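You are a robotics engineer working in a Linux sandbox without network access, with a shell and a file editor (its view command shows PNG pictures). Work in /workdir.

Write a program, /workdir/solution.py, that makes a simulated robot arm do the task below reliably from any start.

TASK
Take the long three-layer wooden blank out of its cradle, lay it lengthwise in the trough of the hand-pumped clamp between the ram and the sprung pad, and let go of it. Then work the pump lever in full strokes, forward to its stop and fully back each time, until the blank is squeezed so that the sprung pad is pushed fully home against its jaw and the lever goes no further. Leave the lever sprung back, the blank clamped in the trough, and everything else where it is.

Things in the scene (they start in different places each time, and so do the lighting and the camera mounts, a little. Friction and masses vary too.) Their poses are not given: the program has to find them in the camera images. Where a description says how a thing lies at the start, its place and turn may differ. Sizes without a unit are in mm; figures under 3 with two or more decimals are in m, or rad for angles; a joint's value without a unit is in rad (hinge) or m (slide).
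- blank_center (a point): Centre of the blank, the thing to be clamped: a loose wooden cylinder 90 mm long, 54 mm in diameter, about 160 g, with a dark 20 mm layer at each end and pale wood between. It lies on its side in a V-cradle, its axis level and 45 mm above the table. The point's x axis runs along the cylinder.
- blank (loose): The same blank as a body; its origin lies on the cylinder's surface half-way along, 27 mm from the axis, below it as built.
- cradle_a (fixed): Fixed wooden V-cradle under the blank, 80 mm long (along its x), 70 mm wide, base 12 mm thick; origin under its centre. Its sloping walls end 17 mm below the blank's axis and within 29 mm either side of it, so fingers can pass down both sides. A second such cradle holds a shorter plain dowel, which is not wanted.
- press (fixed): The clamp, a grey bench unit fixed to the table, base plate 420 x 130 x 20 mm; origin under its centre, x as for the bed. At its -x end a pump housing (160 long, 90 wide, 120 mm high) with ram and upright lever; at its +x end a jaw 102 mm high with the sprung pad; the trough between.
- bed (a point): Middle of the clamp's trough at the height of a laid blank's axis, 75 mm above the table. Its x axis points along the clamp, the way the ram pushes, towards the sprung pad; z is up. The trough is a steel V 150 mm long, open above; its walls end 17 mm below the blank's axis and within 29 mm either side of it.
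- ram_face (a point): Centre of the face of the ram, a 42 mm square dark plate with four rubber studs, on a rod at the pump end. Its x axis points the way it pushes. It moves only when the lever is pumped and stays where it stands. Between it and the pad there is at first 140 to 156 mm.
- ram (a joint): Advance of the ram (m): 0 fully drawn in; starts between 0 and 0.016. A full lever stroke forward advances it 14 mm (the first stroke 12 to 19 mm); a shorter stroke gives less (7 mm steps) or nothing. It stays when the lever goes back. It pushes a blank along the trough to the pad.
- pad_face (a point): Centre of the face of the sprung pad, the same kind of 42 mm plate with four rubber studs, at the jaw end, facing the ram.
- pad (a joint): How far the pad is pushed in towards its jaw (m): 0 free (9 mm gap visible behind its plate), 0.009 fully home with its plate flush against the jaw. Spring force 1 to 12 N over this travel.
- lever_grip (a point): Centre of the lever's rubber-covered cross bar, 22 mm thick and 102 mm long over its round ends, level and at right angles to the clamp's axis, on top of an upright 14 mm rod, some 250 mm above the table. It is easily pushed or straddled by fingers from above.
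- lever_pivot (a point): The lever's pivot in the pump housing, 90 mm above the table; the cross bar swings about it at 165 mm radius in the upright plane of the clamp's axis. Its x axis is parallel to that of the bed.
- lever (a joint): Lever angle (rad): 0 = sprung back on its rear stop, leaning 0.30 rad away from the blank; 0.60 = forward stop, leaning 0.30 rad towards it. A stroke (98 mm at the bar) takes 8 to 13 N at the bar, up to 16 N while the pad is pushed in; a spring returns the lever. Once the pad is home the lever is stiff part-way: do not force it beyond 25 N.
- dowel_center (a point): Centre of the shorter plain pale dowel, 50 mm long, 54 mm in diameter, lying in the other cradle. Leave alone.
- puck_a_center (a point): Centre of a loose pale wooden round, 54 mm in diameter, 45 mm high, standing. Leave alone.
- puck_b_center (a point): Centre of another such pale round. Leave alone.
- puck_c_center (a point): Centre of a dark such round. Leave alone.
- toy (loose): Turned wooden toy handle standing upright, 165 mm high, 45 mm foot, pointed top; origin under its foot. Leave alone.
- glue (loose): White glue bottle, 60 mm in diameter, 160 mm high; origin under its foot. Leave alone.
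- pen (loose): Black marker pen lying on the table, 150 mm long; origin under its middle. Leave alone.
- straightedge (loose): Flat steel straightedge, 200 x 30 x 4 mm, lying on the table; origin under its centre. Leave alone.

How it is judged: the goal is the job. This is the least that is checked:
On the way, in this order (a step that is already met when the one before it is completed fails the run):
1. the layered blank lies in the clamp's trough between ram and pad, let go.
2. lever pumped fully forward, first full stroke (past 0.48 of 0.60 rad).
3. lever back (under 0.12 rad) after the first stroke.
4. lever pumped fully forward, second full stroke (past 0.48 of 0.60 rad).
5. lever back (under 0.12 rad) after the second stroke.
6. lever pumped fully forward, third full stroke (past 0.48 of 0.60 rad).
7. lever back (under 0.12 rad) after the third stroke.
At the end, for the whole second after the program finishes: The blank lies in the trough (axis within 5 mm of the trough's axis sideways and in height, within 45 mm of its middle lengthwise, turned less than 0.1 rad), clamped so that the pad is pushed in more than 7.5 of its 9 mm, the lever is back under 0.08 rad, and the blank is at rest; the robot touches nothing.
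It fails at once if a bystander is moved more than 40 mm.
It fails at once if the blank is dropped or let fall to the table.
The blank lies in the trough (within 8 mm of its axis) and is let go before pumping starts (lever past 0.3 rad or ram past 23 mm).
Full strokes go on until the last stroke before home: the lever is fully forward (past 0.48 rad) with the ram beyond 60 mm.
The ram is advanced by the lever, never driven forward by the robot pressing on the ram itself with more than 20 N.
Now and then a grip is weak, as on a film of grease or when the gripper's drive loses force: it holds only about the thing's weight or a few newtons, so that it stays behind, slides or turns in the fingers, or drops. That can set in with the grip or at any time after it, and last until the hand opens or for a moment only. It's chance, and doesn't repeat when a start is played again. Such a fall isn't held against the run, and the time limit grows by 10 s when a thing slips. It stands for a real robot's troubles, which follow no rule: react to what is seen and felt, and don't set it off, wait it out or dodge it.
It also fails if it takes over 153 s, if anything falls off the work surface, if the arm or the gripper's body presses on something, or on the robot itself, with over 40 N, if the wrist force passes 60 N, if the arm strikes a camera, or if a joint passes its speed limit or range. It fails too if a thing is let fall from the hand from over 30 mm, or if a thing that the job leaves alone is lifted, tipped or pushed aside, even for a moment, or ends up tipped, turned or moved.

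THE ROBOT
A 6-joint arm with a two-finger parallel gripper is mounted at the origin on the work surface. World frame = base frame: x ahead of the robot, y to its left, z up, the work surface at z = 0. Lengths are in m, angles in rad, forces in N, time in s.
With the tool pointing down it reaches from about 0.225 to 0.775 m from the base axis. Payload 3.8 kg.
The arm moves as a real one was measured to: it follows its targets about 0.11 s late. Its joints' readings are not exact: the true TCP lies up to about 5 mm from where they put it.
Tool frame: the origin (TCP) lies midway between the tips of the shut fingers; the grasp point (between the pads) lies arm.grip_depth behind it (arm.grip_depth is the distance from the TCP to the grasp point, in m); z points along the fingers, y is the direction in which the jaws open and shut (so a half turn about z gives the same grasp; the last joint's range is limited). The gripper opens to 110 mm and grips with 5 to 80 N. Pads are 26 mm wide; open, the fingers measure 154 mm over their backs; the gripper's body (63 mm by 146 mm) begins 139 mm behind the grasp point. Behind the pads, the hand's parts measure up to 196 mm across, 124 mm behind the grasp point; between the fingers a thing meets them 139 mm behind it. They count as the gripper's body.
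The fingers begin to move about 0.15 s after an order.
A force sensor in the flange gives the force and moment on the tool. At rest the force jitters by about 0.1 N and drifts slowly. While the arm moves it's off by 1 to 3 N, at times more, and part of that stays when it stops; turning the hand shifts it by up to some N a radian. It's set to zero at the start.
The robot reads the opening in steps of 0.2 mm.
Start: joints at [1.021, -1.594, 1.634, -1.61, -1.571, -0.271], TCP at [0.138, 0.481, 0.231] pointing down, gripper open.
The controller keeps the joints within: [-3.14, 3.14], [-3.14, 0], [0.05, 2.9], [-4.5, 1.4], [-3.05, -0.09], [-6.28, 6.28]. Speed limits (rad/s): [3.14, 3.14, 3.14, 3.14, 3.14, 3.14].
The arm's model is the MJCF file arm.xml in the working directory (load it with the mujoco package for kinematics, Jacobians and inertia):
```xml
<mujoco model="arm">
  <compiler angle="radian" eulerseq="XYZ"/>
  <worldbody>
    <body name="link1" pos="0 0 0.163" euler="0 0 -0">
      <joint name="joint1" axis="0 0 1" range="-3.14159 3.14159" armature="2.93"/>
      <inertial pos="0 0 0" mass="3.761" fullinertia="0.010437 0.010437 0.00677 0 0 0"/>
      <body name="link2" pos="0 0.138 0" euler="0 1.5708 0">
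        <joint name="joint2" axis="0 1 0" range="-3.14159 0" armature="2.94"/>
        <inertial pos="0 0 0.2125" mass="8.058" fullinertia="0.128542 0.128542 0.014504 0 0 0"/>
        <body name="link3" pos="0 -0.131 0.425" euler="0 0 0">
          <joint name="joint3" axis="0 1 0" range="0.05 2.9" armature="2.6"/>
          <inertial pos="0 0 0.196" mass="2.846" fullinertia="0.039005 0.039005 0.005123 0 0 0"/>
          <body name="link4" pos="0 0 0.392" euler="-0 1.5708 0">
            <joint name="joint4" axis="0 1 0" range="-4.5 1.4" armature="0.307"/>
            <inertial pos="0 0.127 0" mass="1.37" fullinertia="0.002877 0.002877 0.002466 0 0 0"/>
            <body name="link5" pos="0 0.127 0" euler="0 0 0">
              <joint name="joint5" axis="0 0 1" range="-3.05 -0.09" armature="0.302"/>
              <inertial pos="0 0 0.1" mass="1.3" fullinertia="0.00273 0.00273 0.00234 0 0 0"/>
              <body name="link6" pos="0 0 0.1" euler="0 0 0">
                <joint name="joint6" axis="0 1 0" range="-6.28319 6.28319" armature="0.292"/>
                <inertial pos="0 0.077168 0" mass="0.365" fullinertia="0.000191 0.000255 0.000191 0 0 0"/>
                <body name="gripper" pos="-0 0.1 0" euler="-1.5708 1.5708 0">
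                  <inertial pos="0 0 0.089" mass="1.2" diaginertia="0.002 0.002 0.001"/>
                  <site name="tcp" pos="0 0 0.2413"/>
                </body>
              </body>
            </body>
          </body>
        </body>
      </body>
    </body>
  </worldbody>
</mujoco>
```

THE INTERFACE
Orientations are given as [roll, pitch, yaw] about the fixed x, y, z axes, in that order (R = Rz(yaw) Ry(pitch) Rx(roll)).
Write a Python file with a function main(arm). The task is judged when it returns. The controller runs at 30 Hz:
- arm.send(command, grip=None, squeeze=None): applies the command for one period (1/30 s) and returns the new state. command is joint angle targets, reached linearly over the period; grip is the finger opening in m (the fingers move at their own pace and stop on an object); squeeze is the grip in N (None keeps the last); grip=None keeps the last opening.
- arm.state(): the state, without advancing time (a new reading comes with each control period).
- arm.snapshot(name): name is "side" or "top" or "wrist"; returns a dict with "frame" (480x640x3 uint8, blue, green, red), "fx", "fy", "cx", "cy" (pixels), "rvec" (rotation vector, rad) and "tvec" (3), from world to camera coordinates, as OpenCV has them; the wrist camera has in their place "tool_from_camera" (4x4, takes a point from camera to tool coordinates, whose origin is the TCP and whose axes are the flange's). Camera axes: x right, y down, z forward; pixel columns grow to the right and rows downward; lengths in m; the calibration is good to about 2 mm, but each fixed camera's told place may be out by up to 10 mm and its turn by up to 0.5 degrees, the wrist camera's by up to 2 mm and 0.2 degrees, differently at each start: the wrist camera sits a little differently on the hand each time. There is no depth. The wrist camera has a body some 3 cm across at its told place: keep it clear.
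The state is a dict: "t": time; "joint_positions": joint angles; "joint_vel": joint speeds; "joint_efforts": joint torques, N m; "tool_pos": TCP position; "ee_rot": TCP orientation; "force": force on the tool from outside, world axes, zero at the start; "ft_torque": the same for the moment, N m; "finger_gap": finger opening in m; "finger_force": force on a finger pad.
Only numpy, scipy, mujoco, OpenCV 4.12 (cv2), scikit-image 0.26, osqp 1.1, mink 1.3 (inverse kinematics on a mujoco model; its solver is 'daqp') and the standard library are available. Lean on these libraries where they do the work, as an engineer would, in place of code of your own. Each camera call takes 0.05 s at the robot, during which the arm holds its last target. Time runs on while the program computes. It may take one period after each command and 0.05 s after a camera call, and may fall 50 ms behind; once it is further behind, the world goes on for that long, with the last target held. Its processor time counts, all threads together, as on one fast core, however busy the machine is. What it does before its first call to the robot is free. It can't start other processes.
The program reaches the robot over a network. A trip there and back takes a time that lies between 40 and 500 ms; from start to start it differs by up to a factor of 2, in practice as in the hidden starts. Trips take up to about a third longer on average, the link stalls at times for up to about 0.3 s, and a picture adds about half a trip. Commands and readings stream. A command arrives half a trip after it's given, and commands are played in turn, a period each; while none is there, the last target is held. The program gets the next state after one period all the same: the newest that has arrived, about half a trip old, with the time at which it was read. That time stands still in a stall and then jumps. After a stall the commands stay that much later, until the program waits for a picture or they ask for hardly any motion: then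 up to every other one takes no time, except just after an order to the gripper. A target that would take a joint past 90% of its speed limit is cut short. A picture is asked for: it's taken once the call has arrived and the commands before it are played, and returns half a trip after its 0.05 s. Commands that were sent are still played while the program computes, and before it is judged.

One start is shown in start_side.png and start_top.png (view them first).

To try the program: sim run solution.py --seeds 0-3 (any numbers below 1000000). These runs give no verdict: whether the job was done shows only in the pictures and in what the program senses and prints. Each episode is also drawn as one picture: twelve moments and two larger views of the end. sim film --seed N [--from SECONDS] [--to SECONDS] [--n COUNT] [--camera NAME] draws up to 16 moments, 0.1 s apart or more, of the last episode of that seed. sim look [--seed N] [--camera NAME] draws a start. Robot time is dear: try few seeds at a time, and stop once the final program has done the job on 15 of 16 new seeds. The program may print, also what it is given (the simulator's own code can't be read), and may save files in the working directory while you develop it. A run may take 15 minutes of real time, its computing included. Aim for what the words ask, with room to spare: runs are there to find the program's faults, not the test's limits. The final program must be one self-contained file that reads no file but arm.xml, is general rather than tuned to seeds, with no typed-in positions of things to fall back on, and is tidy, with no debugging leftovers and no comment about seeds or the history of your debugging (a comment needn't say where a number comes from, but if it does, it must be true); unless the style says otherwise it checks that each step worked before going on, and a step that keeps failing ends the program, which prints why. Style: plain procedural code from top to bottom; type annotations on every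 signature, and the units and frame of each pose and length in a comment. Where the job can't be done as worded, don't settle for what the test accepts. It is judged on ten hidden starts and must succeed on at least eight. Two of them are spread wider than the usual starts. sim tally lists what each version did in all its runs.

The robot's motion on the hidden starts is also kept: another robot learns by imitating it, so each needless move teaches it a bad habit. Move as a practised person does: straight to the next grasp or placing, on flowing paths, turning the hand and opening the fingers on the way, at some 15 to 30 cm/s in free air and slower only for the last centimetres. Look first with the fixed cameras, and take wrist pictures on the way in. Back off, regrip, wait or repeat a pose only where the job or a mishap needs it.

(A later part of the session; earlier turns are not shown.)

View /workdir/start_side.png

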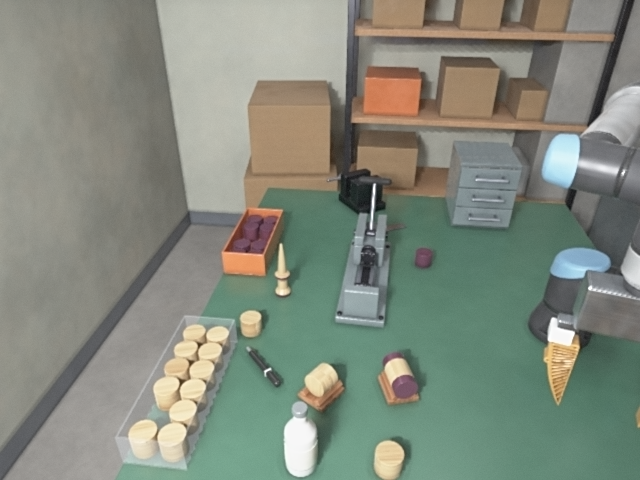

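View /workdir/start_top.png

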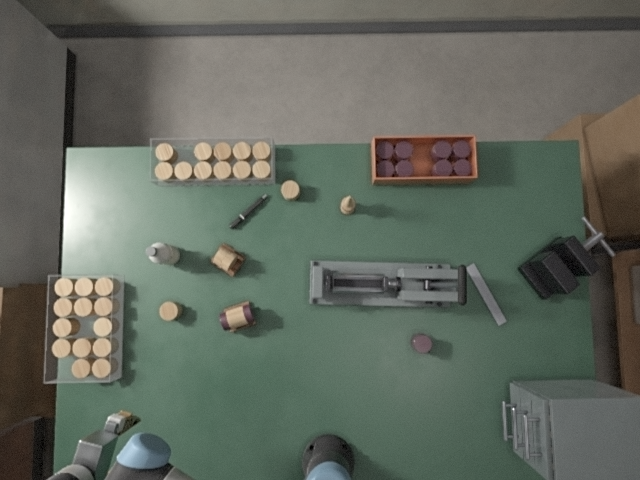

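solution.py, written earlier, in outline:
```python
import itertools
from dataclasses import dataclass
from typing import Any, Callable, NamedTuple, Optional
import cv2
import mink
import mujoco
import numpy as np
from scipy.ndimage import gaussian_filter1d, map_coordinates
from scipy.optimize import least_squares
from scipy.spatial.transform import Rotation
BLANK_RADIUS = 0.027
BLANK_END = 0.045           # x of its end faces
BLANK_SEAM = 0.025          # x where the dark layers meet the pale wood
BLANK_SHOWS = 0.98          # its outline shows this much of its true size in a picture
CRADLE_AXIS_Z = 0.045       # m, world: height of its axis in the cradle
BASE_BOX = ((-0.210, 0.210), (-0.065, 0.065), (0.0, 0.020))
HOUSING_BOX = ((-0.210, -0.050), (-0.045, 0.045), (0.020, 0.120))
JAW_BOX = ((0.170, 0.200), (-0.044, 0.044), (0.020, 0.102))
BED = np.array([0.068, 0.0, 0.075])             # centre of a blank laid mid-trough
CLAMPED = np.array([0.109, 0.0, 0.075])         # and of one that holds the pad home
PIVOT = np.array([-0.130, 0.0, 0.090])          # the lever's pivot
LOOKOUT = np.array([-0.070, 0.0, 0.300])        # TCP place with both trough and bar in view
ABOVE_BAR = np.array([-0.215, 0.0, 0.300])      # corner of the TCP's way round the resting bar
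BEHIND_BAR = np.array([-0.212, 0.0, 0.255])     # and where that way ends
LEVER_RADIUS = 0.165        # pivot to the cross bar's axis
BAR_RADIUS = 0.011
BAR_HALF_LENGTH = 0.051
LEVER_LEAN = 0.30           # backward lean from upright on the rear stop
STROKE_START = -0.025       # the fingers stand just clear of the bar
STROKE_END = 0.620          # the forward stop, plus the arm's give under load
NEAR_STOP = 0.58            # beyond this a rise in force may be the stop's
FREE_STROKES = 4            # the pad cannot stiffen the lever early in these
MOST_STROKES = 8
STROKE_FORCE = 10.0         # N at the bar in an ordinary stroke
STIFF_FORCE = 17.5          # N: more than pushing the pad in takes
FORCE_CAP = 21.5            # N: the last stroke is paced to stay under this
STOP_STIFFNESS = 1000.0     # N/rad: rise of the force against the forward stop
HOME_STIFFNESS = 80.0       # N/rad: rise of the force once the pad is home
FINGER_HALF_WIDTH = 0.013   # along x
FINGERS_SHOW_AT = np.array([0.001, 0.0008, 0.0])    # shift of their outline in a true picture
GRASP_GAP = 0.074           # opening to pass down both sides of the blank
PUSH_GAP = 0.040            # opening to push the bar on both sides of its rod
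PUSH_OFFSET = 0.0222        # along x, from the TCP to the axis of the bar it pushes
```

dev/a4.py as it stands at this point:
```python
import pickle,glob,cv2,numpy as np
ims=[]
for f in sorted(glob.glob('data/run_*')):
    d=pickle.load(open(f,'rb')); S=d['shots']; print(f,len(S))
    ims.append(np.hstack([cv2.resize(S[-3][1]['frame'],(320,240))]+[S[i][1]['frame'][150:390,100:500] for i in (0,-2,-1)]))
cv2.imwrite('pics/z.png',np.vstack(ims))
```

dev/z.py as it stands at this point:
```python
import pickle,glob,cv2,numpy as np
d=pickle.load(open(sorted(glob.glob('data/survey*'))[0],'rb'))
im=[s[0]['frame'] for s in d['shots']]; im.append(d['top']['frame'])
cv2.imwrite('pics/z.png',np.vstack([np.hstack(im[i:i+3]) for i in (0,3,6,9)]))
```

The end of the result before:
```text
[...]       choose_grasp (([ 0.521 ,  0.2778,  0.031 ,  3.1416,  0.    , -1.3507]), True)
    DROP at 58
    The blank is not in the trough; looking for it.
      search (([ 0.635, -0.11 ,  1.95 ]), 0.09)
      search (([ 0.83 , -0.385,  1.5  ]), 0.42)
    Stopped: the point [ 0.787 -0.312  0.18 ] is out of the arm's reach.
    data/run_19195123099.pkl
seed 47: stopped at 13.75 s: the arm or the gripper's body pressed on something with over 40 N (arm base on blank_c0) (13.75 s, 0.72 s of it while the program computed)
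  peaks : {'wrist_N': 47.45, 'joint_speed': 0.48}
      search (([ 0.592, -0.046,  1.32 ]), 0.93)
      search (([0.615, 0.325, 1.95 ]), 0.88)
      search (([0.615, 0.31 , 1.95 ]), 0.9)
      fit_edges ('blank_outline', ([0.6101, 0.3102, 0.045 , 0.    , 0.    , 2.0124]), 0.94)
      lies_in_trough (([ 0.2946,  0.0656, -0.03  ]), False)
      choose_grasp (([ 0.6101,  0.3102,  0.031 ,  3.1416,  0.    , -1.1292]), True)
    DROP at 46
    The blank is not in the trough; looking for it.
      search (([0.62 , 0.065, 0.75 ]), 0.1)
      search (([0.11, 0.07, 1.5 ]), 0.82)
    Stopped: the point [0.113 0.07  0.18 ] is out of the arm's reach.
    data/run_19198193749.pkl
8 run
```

```bash
cd /workdir; cat > dev/a8.py <<'E'
import pickle,glob,cv2,numpy as np,sys
rows=[]
for f in sorted(glob.glob('data/run_*'))[-int(sys.argv[1]):]:
    d=pickle.load(open(f,'rb')); S=d['shots']; print(f,[s[0] for s in S])
    im=[cv2.resize(s[1]['frame'],(320,240),interpolation=cv2.INTER_AREA) for s in S[2:8]]; im+=[np.zeros((240,320,3),np.uint8)]*(6-len(im))
    r=np.hstack(im); cv2.putText(r,f[9:],(5,15),0,.5,(0,255,255)); rows.append(r)
cv2.imwrite('pics/z.png',np.vstack(rows))
E
python dev/a8.py 8
```

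View /workdir/pics/z.png

```bash
cd /workdir; ls -t pics | head -12; python - <<'E'
import cv2,glob,numpy as np,os
fs=[max(glob.glob(f'pics/film_*_{s}.png'),key=os.path.getmtime) for s in (40,41,42,43,46,47)]
im=[cv2.imread(f)[675:,600:] for f in fs]
cv2.imwrite('pics/z2.png',np.vstack([np.hstack(im[:3]),np.hstack(im[3:])]))
E
```

View /workdir/pics/z2.png

```text
data/run_19170982759.pkl ['top', 'wrist', 'wrist', 'wrist', 'top']
data/run_19173458618.pkl ['top', 'wrist', 'wrist', 'top']
data/run_19174019037.pkl ['top', 'wrist', 'wrist', 'wrist', 'top']
data/run_19174811289.pkl ['top', 'wrist', 'wrist', 'wrist', 'top']
data/run_19194100598.pkl ['top', 'wrist', 'wrist', 'wrist', 'wrist', 'wrist']
data/run_19195123099.pkl ['top', 'wrist', 'wrist', 'wrist', 'top']
data/run_19198193749.pkl ['top', 'wrist', 'wrist', 'wrist', 'top']
data/run_19210019916.pkl ['top', 'wrist', 'wrist', 'wrist', 'top', 'wrist', 'wrist', 'wrist', 'wrist']
```

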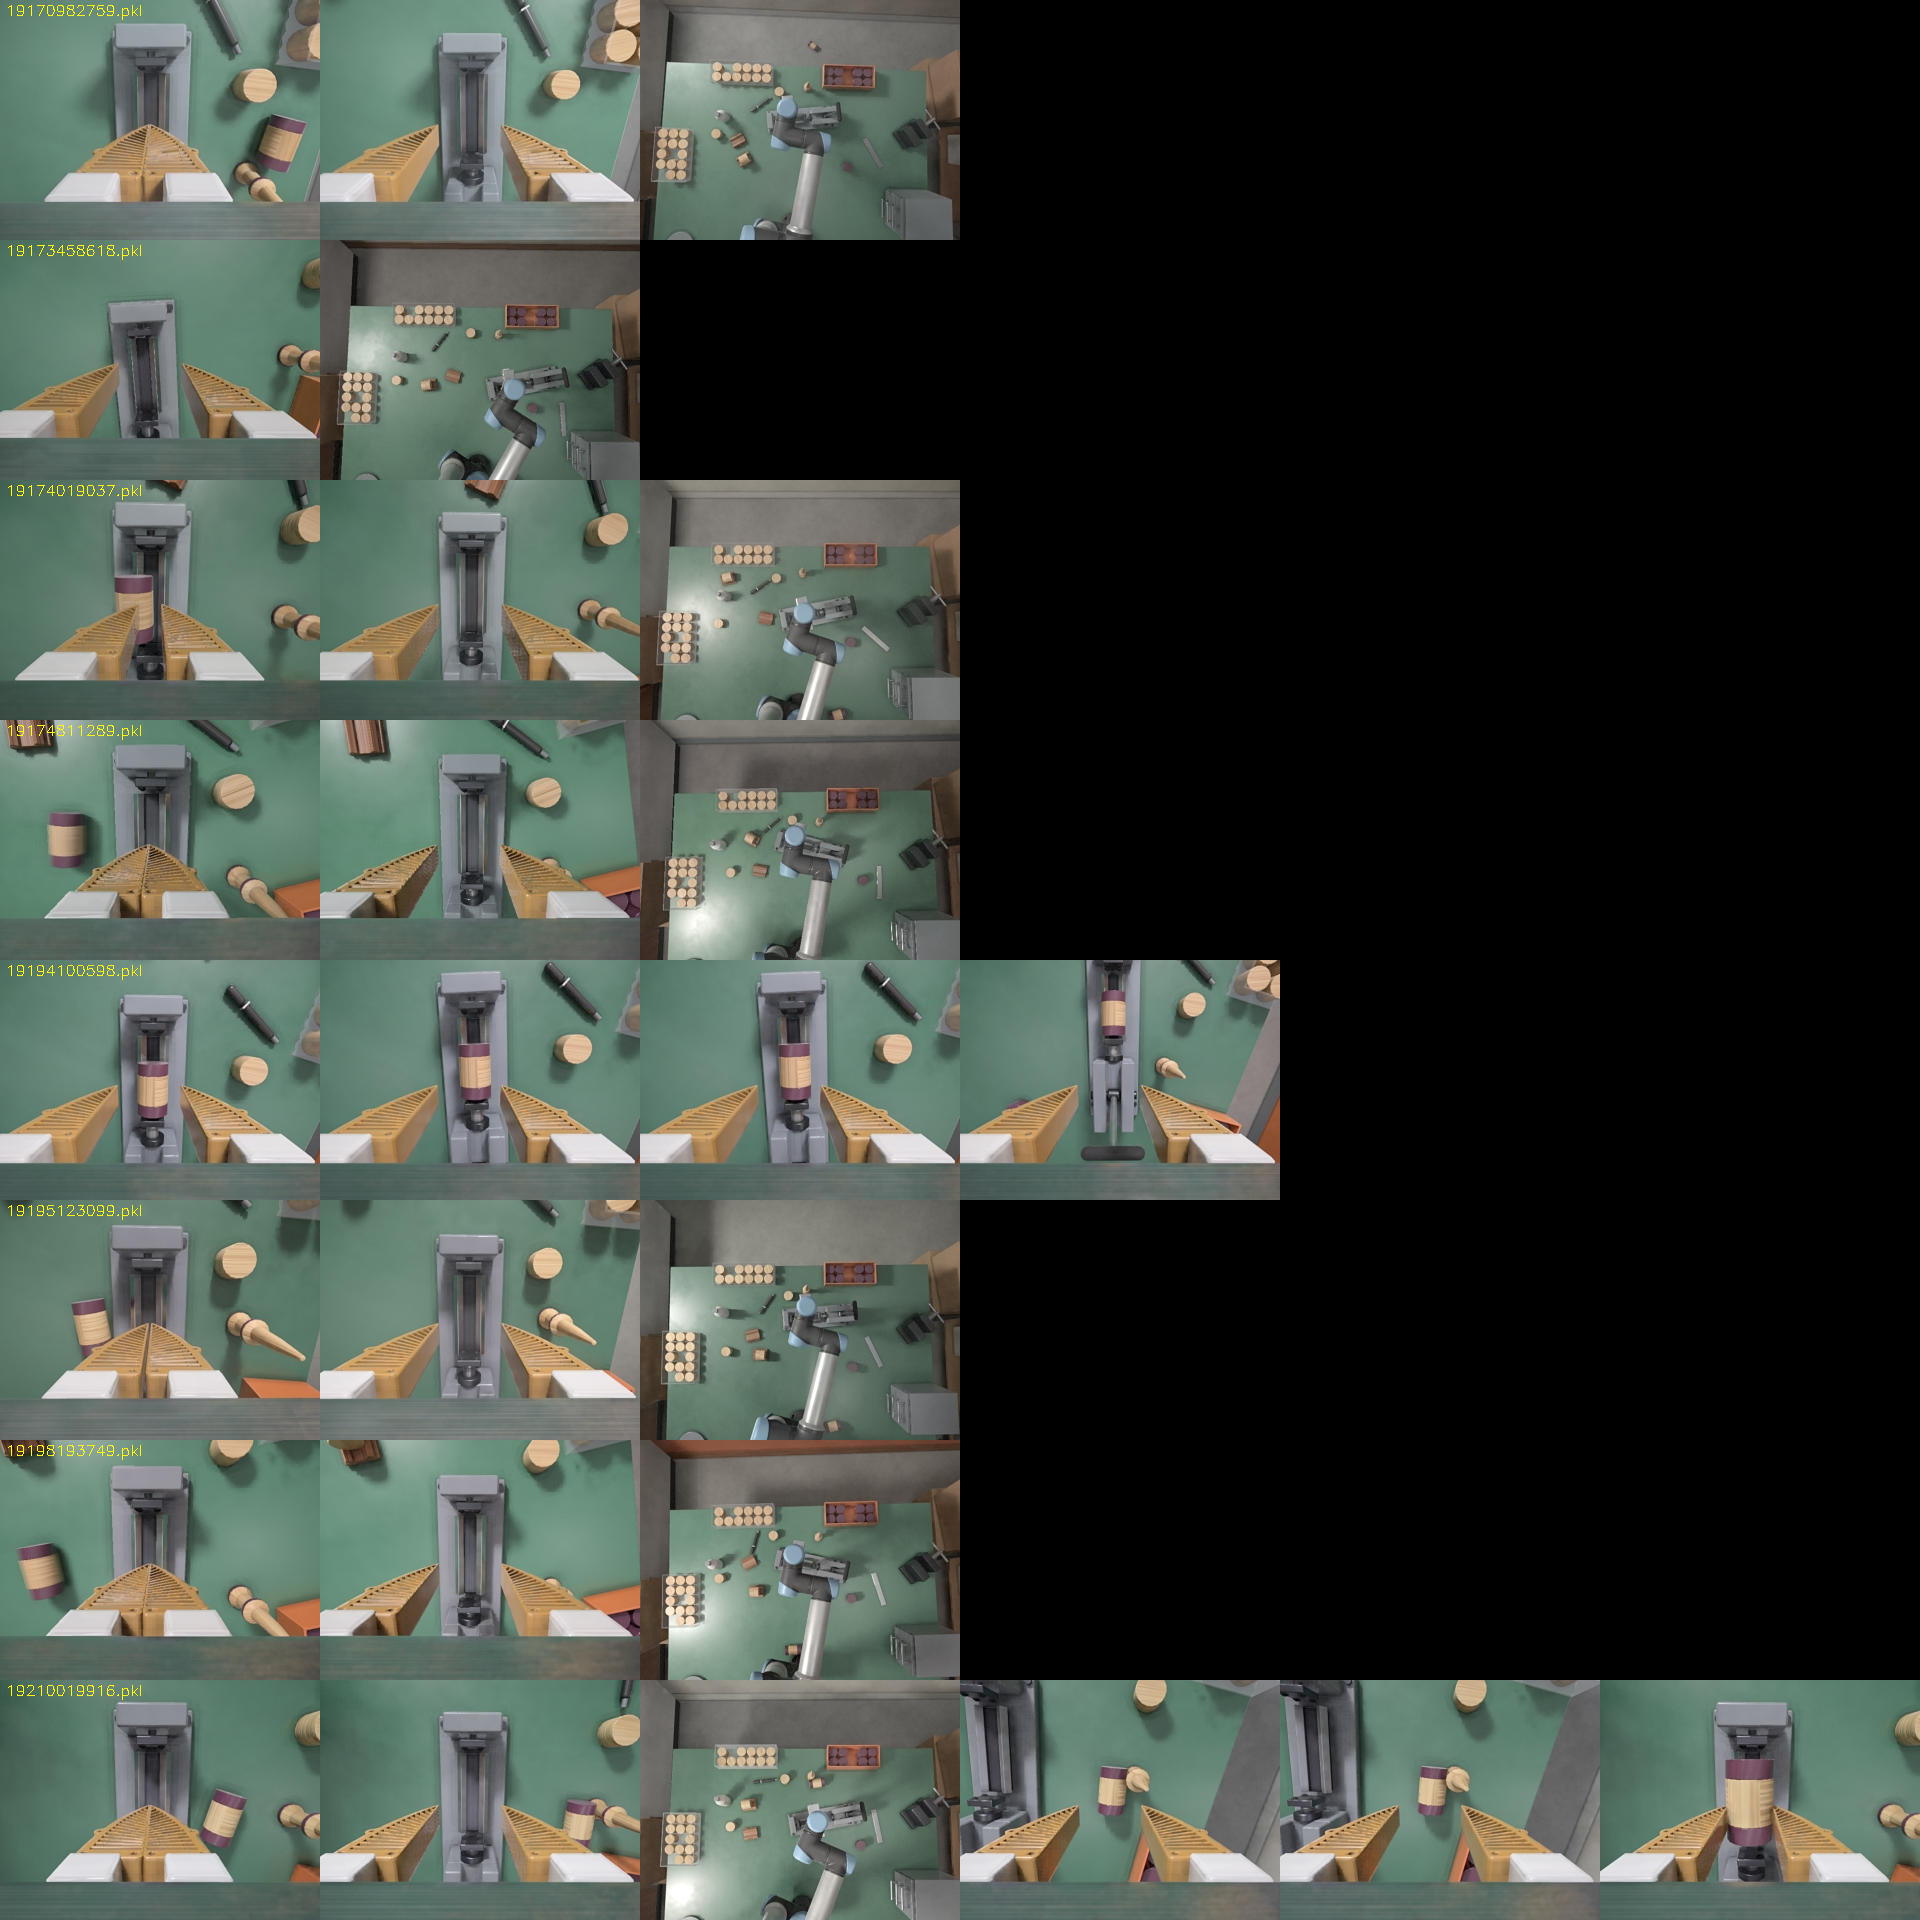

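```text
z.png
film_42_47.png
film_42_46.png
film_42_45.png
film_42_44.png
film_42_43.png
film_42_42.png
film_42_41.png
film_42_40.png
film_34_36.png
film_34_35.png
film_34_34.png
```

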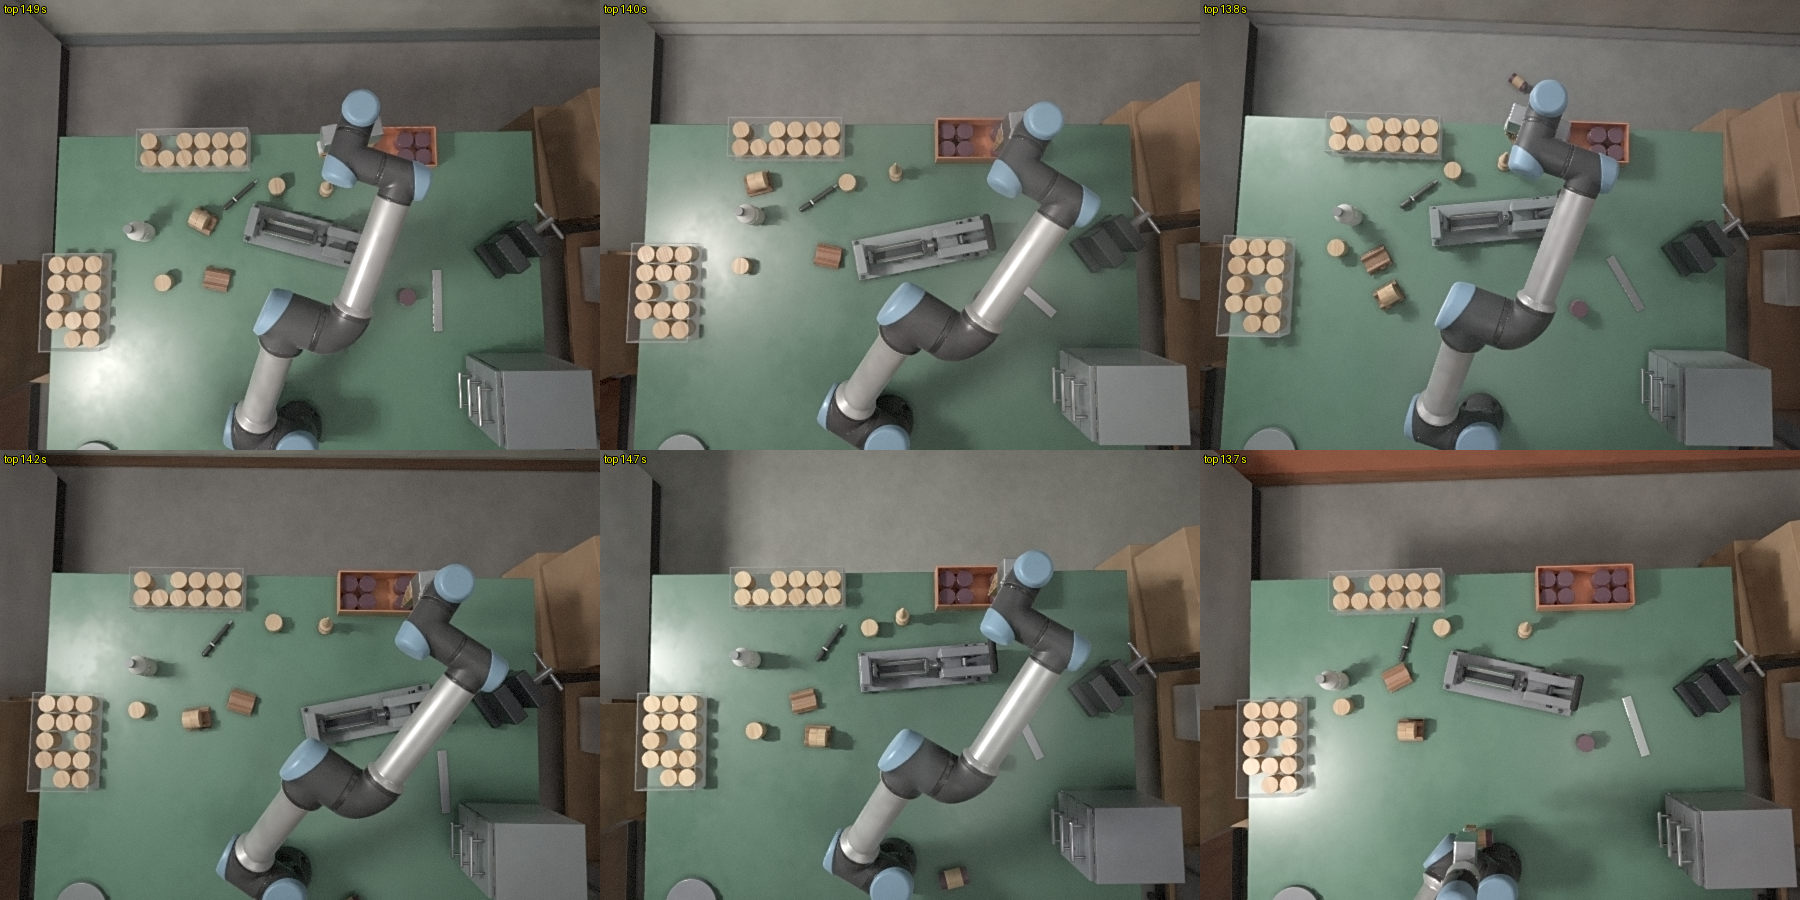

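```bash
cd /workdir; mkdir -p data/drop2; mv data/run_* data/drop2; cat > dev/a9.py <<'E'
import sys; sys.path.insert(0,'dev'); sys.path.insert(0,'.')
from solution import *
import pickle,glob
np.set_printoptions(suppress=True,precision=2,linewidth=170)
def sc(view,k):
    cell=.005
    purple = ramp(view.green, -0.02, -0.08) * ramp(view.warm, 0.42, 0.32)
    pale = ramp(view.warm, 0.10, 0.20) * ramp(view.green, -0.08, -0.04)
    if k>=1:
        purple = ramp(view.green, -0.01, -0.06) * ramp(view.warm, 0.40, 0.30)
        pale = ramp(view.warm, 0.10, 0.18) * ramp(view.warm,.6,.5)* ramp(view.green, -0.06, -0.03)
    ims=[purple,purple,pale]
    def kernels(yaw):
        return [patch(x, half, 0.022, yaw, cell, 0.055) for x, half in ((-0.035, 0.010), (0.035, 0.010), (0, 0.025))]
    p,s=search(view,ims,kernels,.06,cell,.15)
    h=view.hidden.copy(); paint(view,h,world(p,corners(((-.06,.06),(-.04,.04),(0,)))))
    return s,search(view._replace(hidden=h),ims,kernels,.06,cell,.15)[1]
shots=[pickle.load(open(f,'rb'))['shots'][0][1] for f in glob.glob('data/*/run_*')]+[pickle.load(open(f,'rb'))['top'] for f in glob.glob('data/cap*')]
R=np.array([[*sc(v,0),*sc(v,1)] for v in (make_view(s,np.zeros(6),0,np.zeros(3)) for s in shots)])
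print(len(R),R.min(0),R.max(0),R.mean(0))
def path(D,c,k):
    A=hand_down([0,0,.031],0);B=hand_down([D,0,.083],0);a=at_height(A,c);b=at_height(B,c)
    if k==0: return timed([(curve(A,a,a,a,b,b,b,B),FREE_SPEED)])
    d=min(.1,D/2)/D; a2=a+(b-a)*d;b2=b-(b-a)*d
    return timed([(curve(A,a,a,a2),FREE_SPEED),(curve(b2,b,b,B),FREE_SPEED*.8)])
for k in (0,1):
  for D in (.2,.35,.6):
    P=path(D,.142,k); z=P[:,2]-.013
    print(k,D,len(P),[round(1e3*np.interp(o,P[:,0],z)) for o in (.005,.015,.025,.04)],[round(1e3*np.interp(D-o,P[:,0],z)) for o in (.048,.024,.015)])
E
python dev/a9.py
```

```text
41 [0.63 0.34 0.75 0.31] [0.91 0.47 0.93 0.43] [0.83 0.41 0.87 0.38]
0 0.2 50 [86, 105, 113, 120] [125, 118, 112]
0 0.35 66 [79, 99, 108, 116] [123, 115, 109]
0 0.6 93 [73, 93, 102, 110] [120, 112, 106]
1 0.2 55 [86, 107, 116, 123] [128, 122, 116]
1 0.35 75 [86, 107, 116, 123] [128, 122, 116]
1 0.6 110 [86, 107, 116, 123] [128, 122, 116]
```

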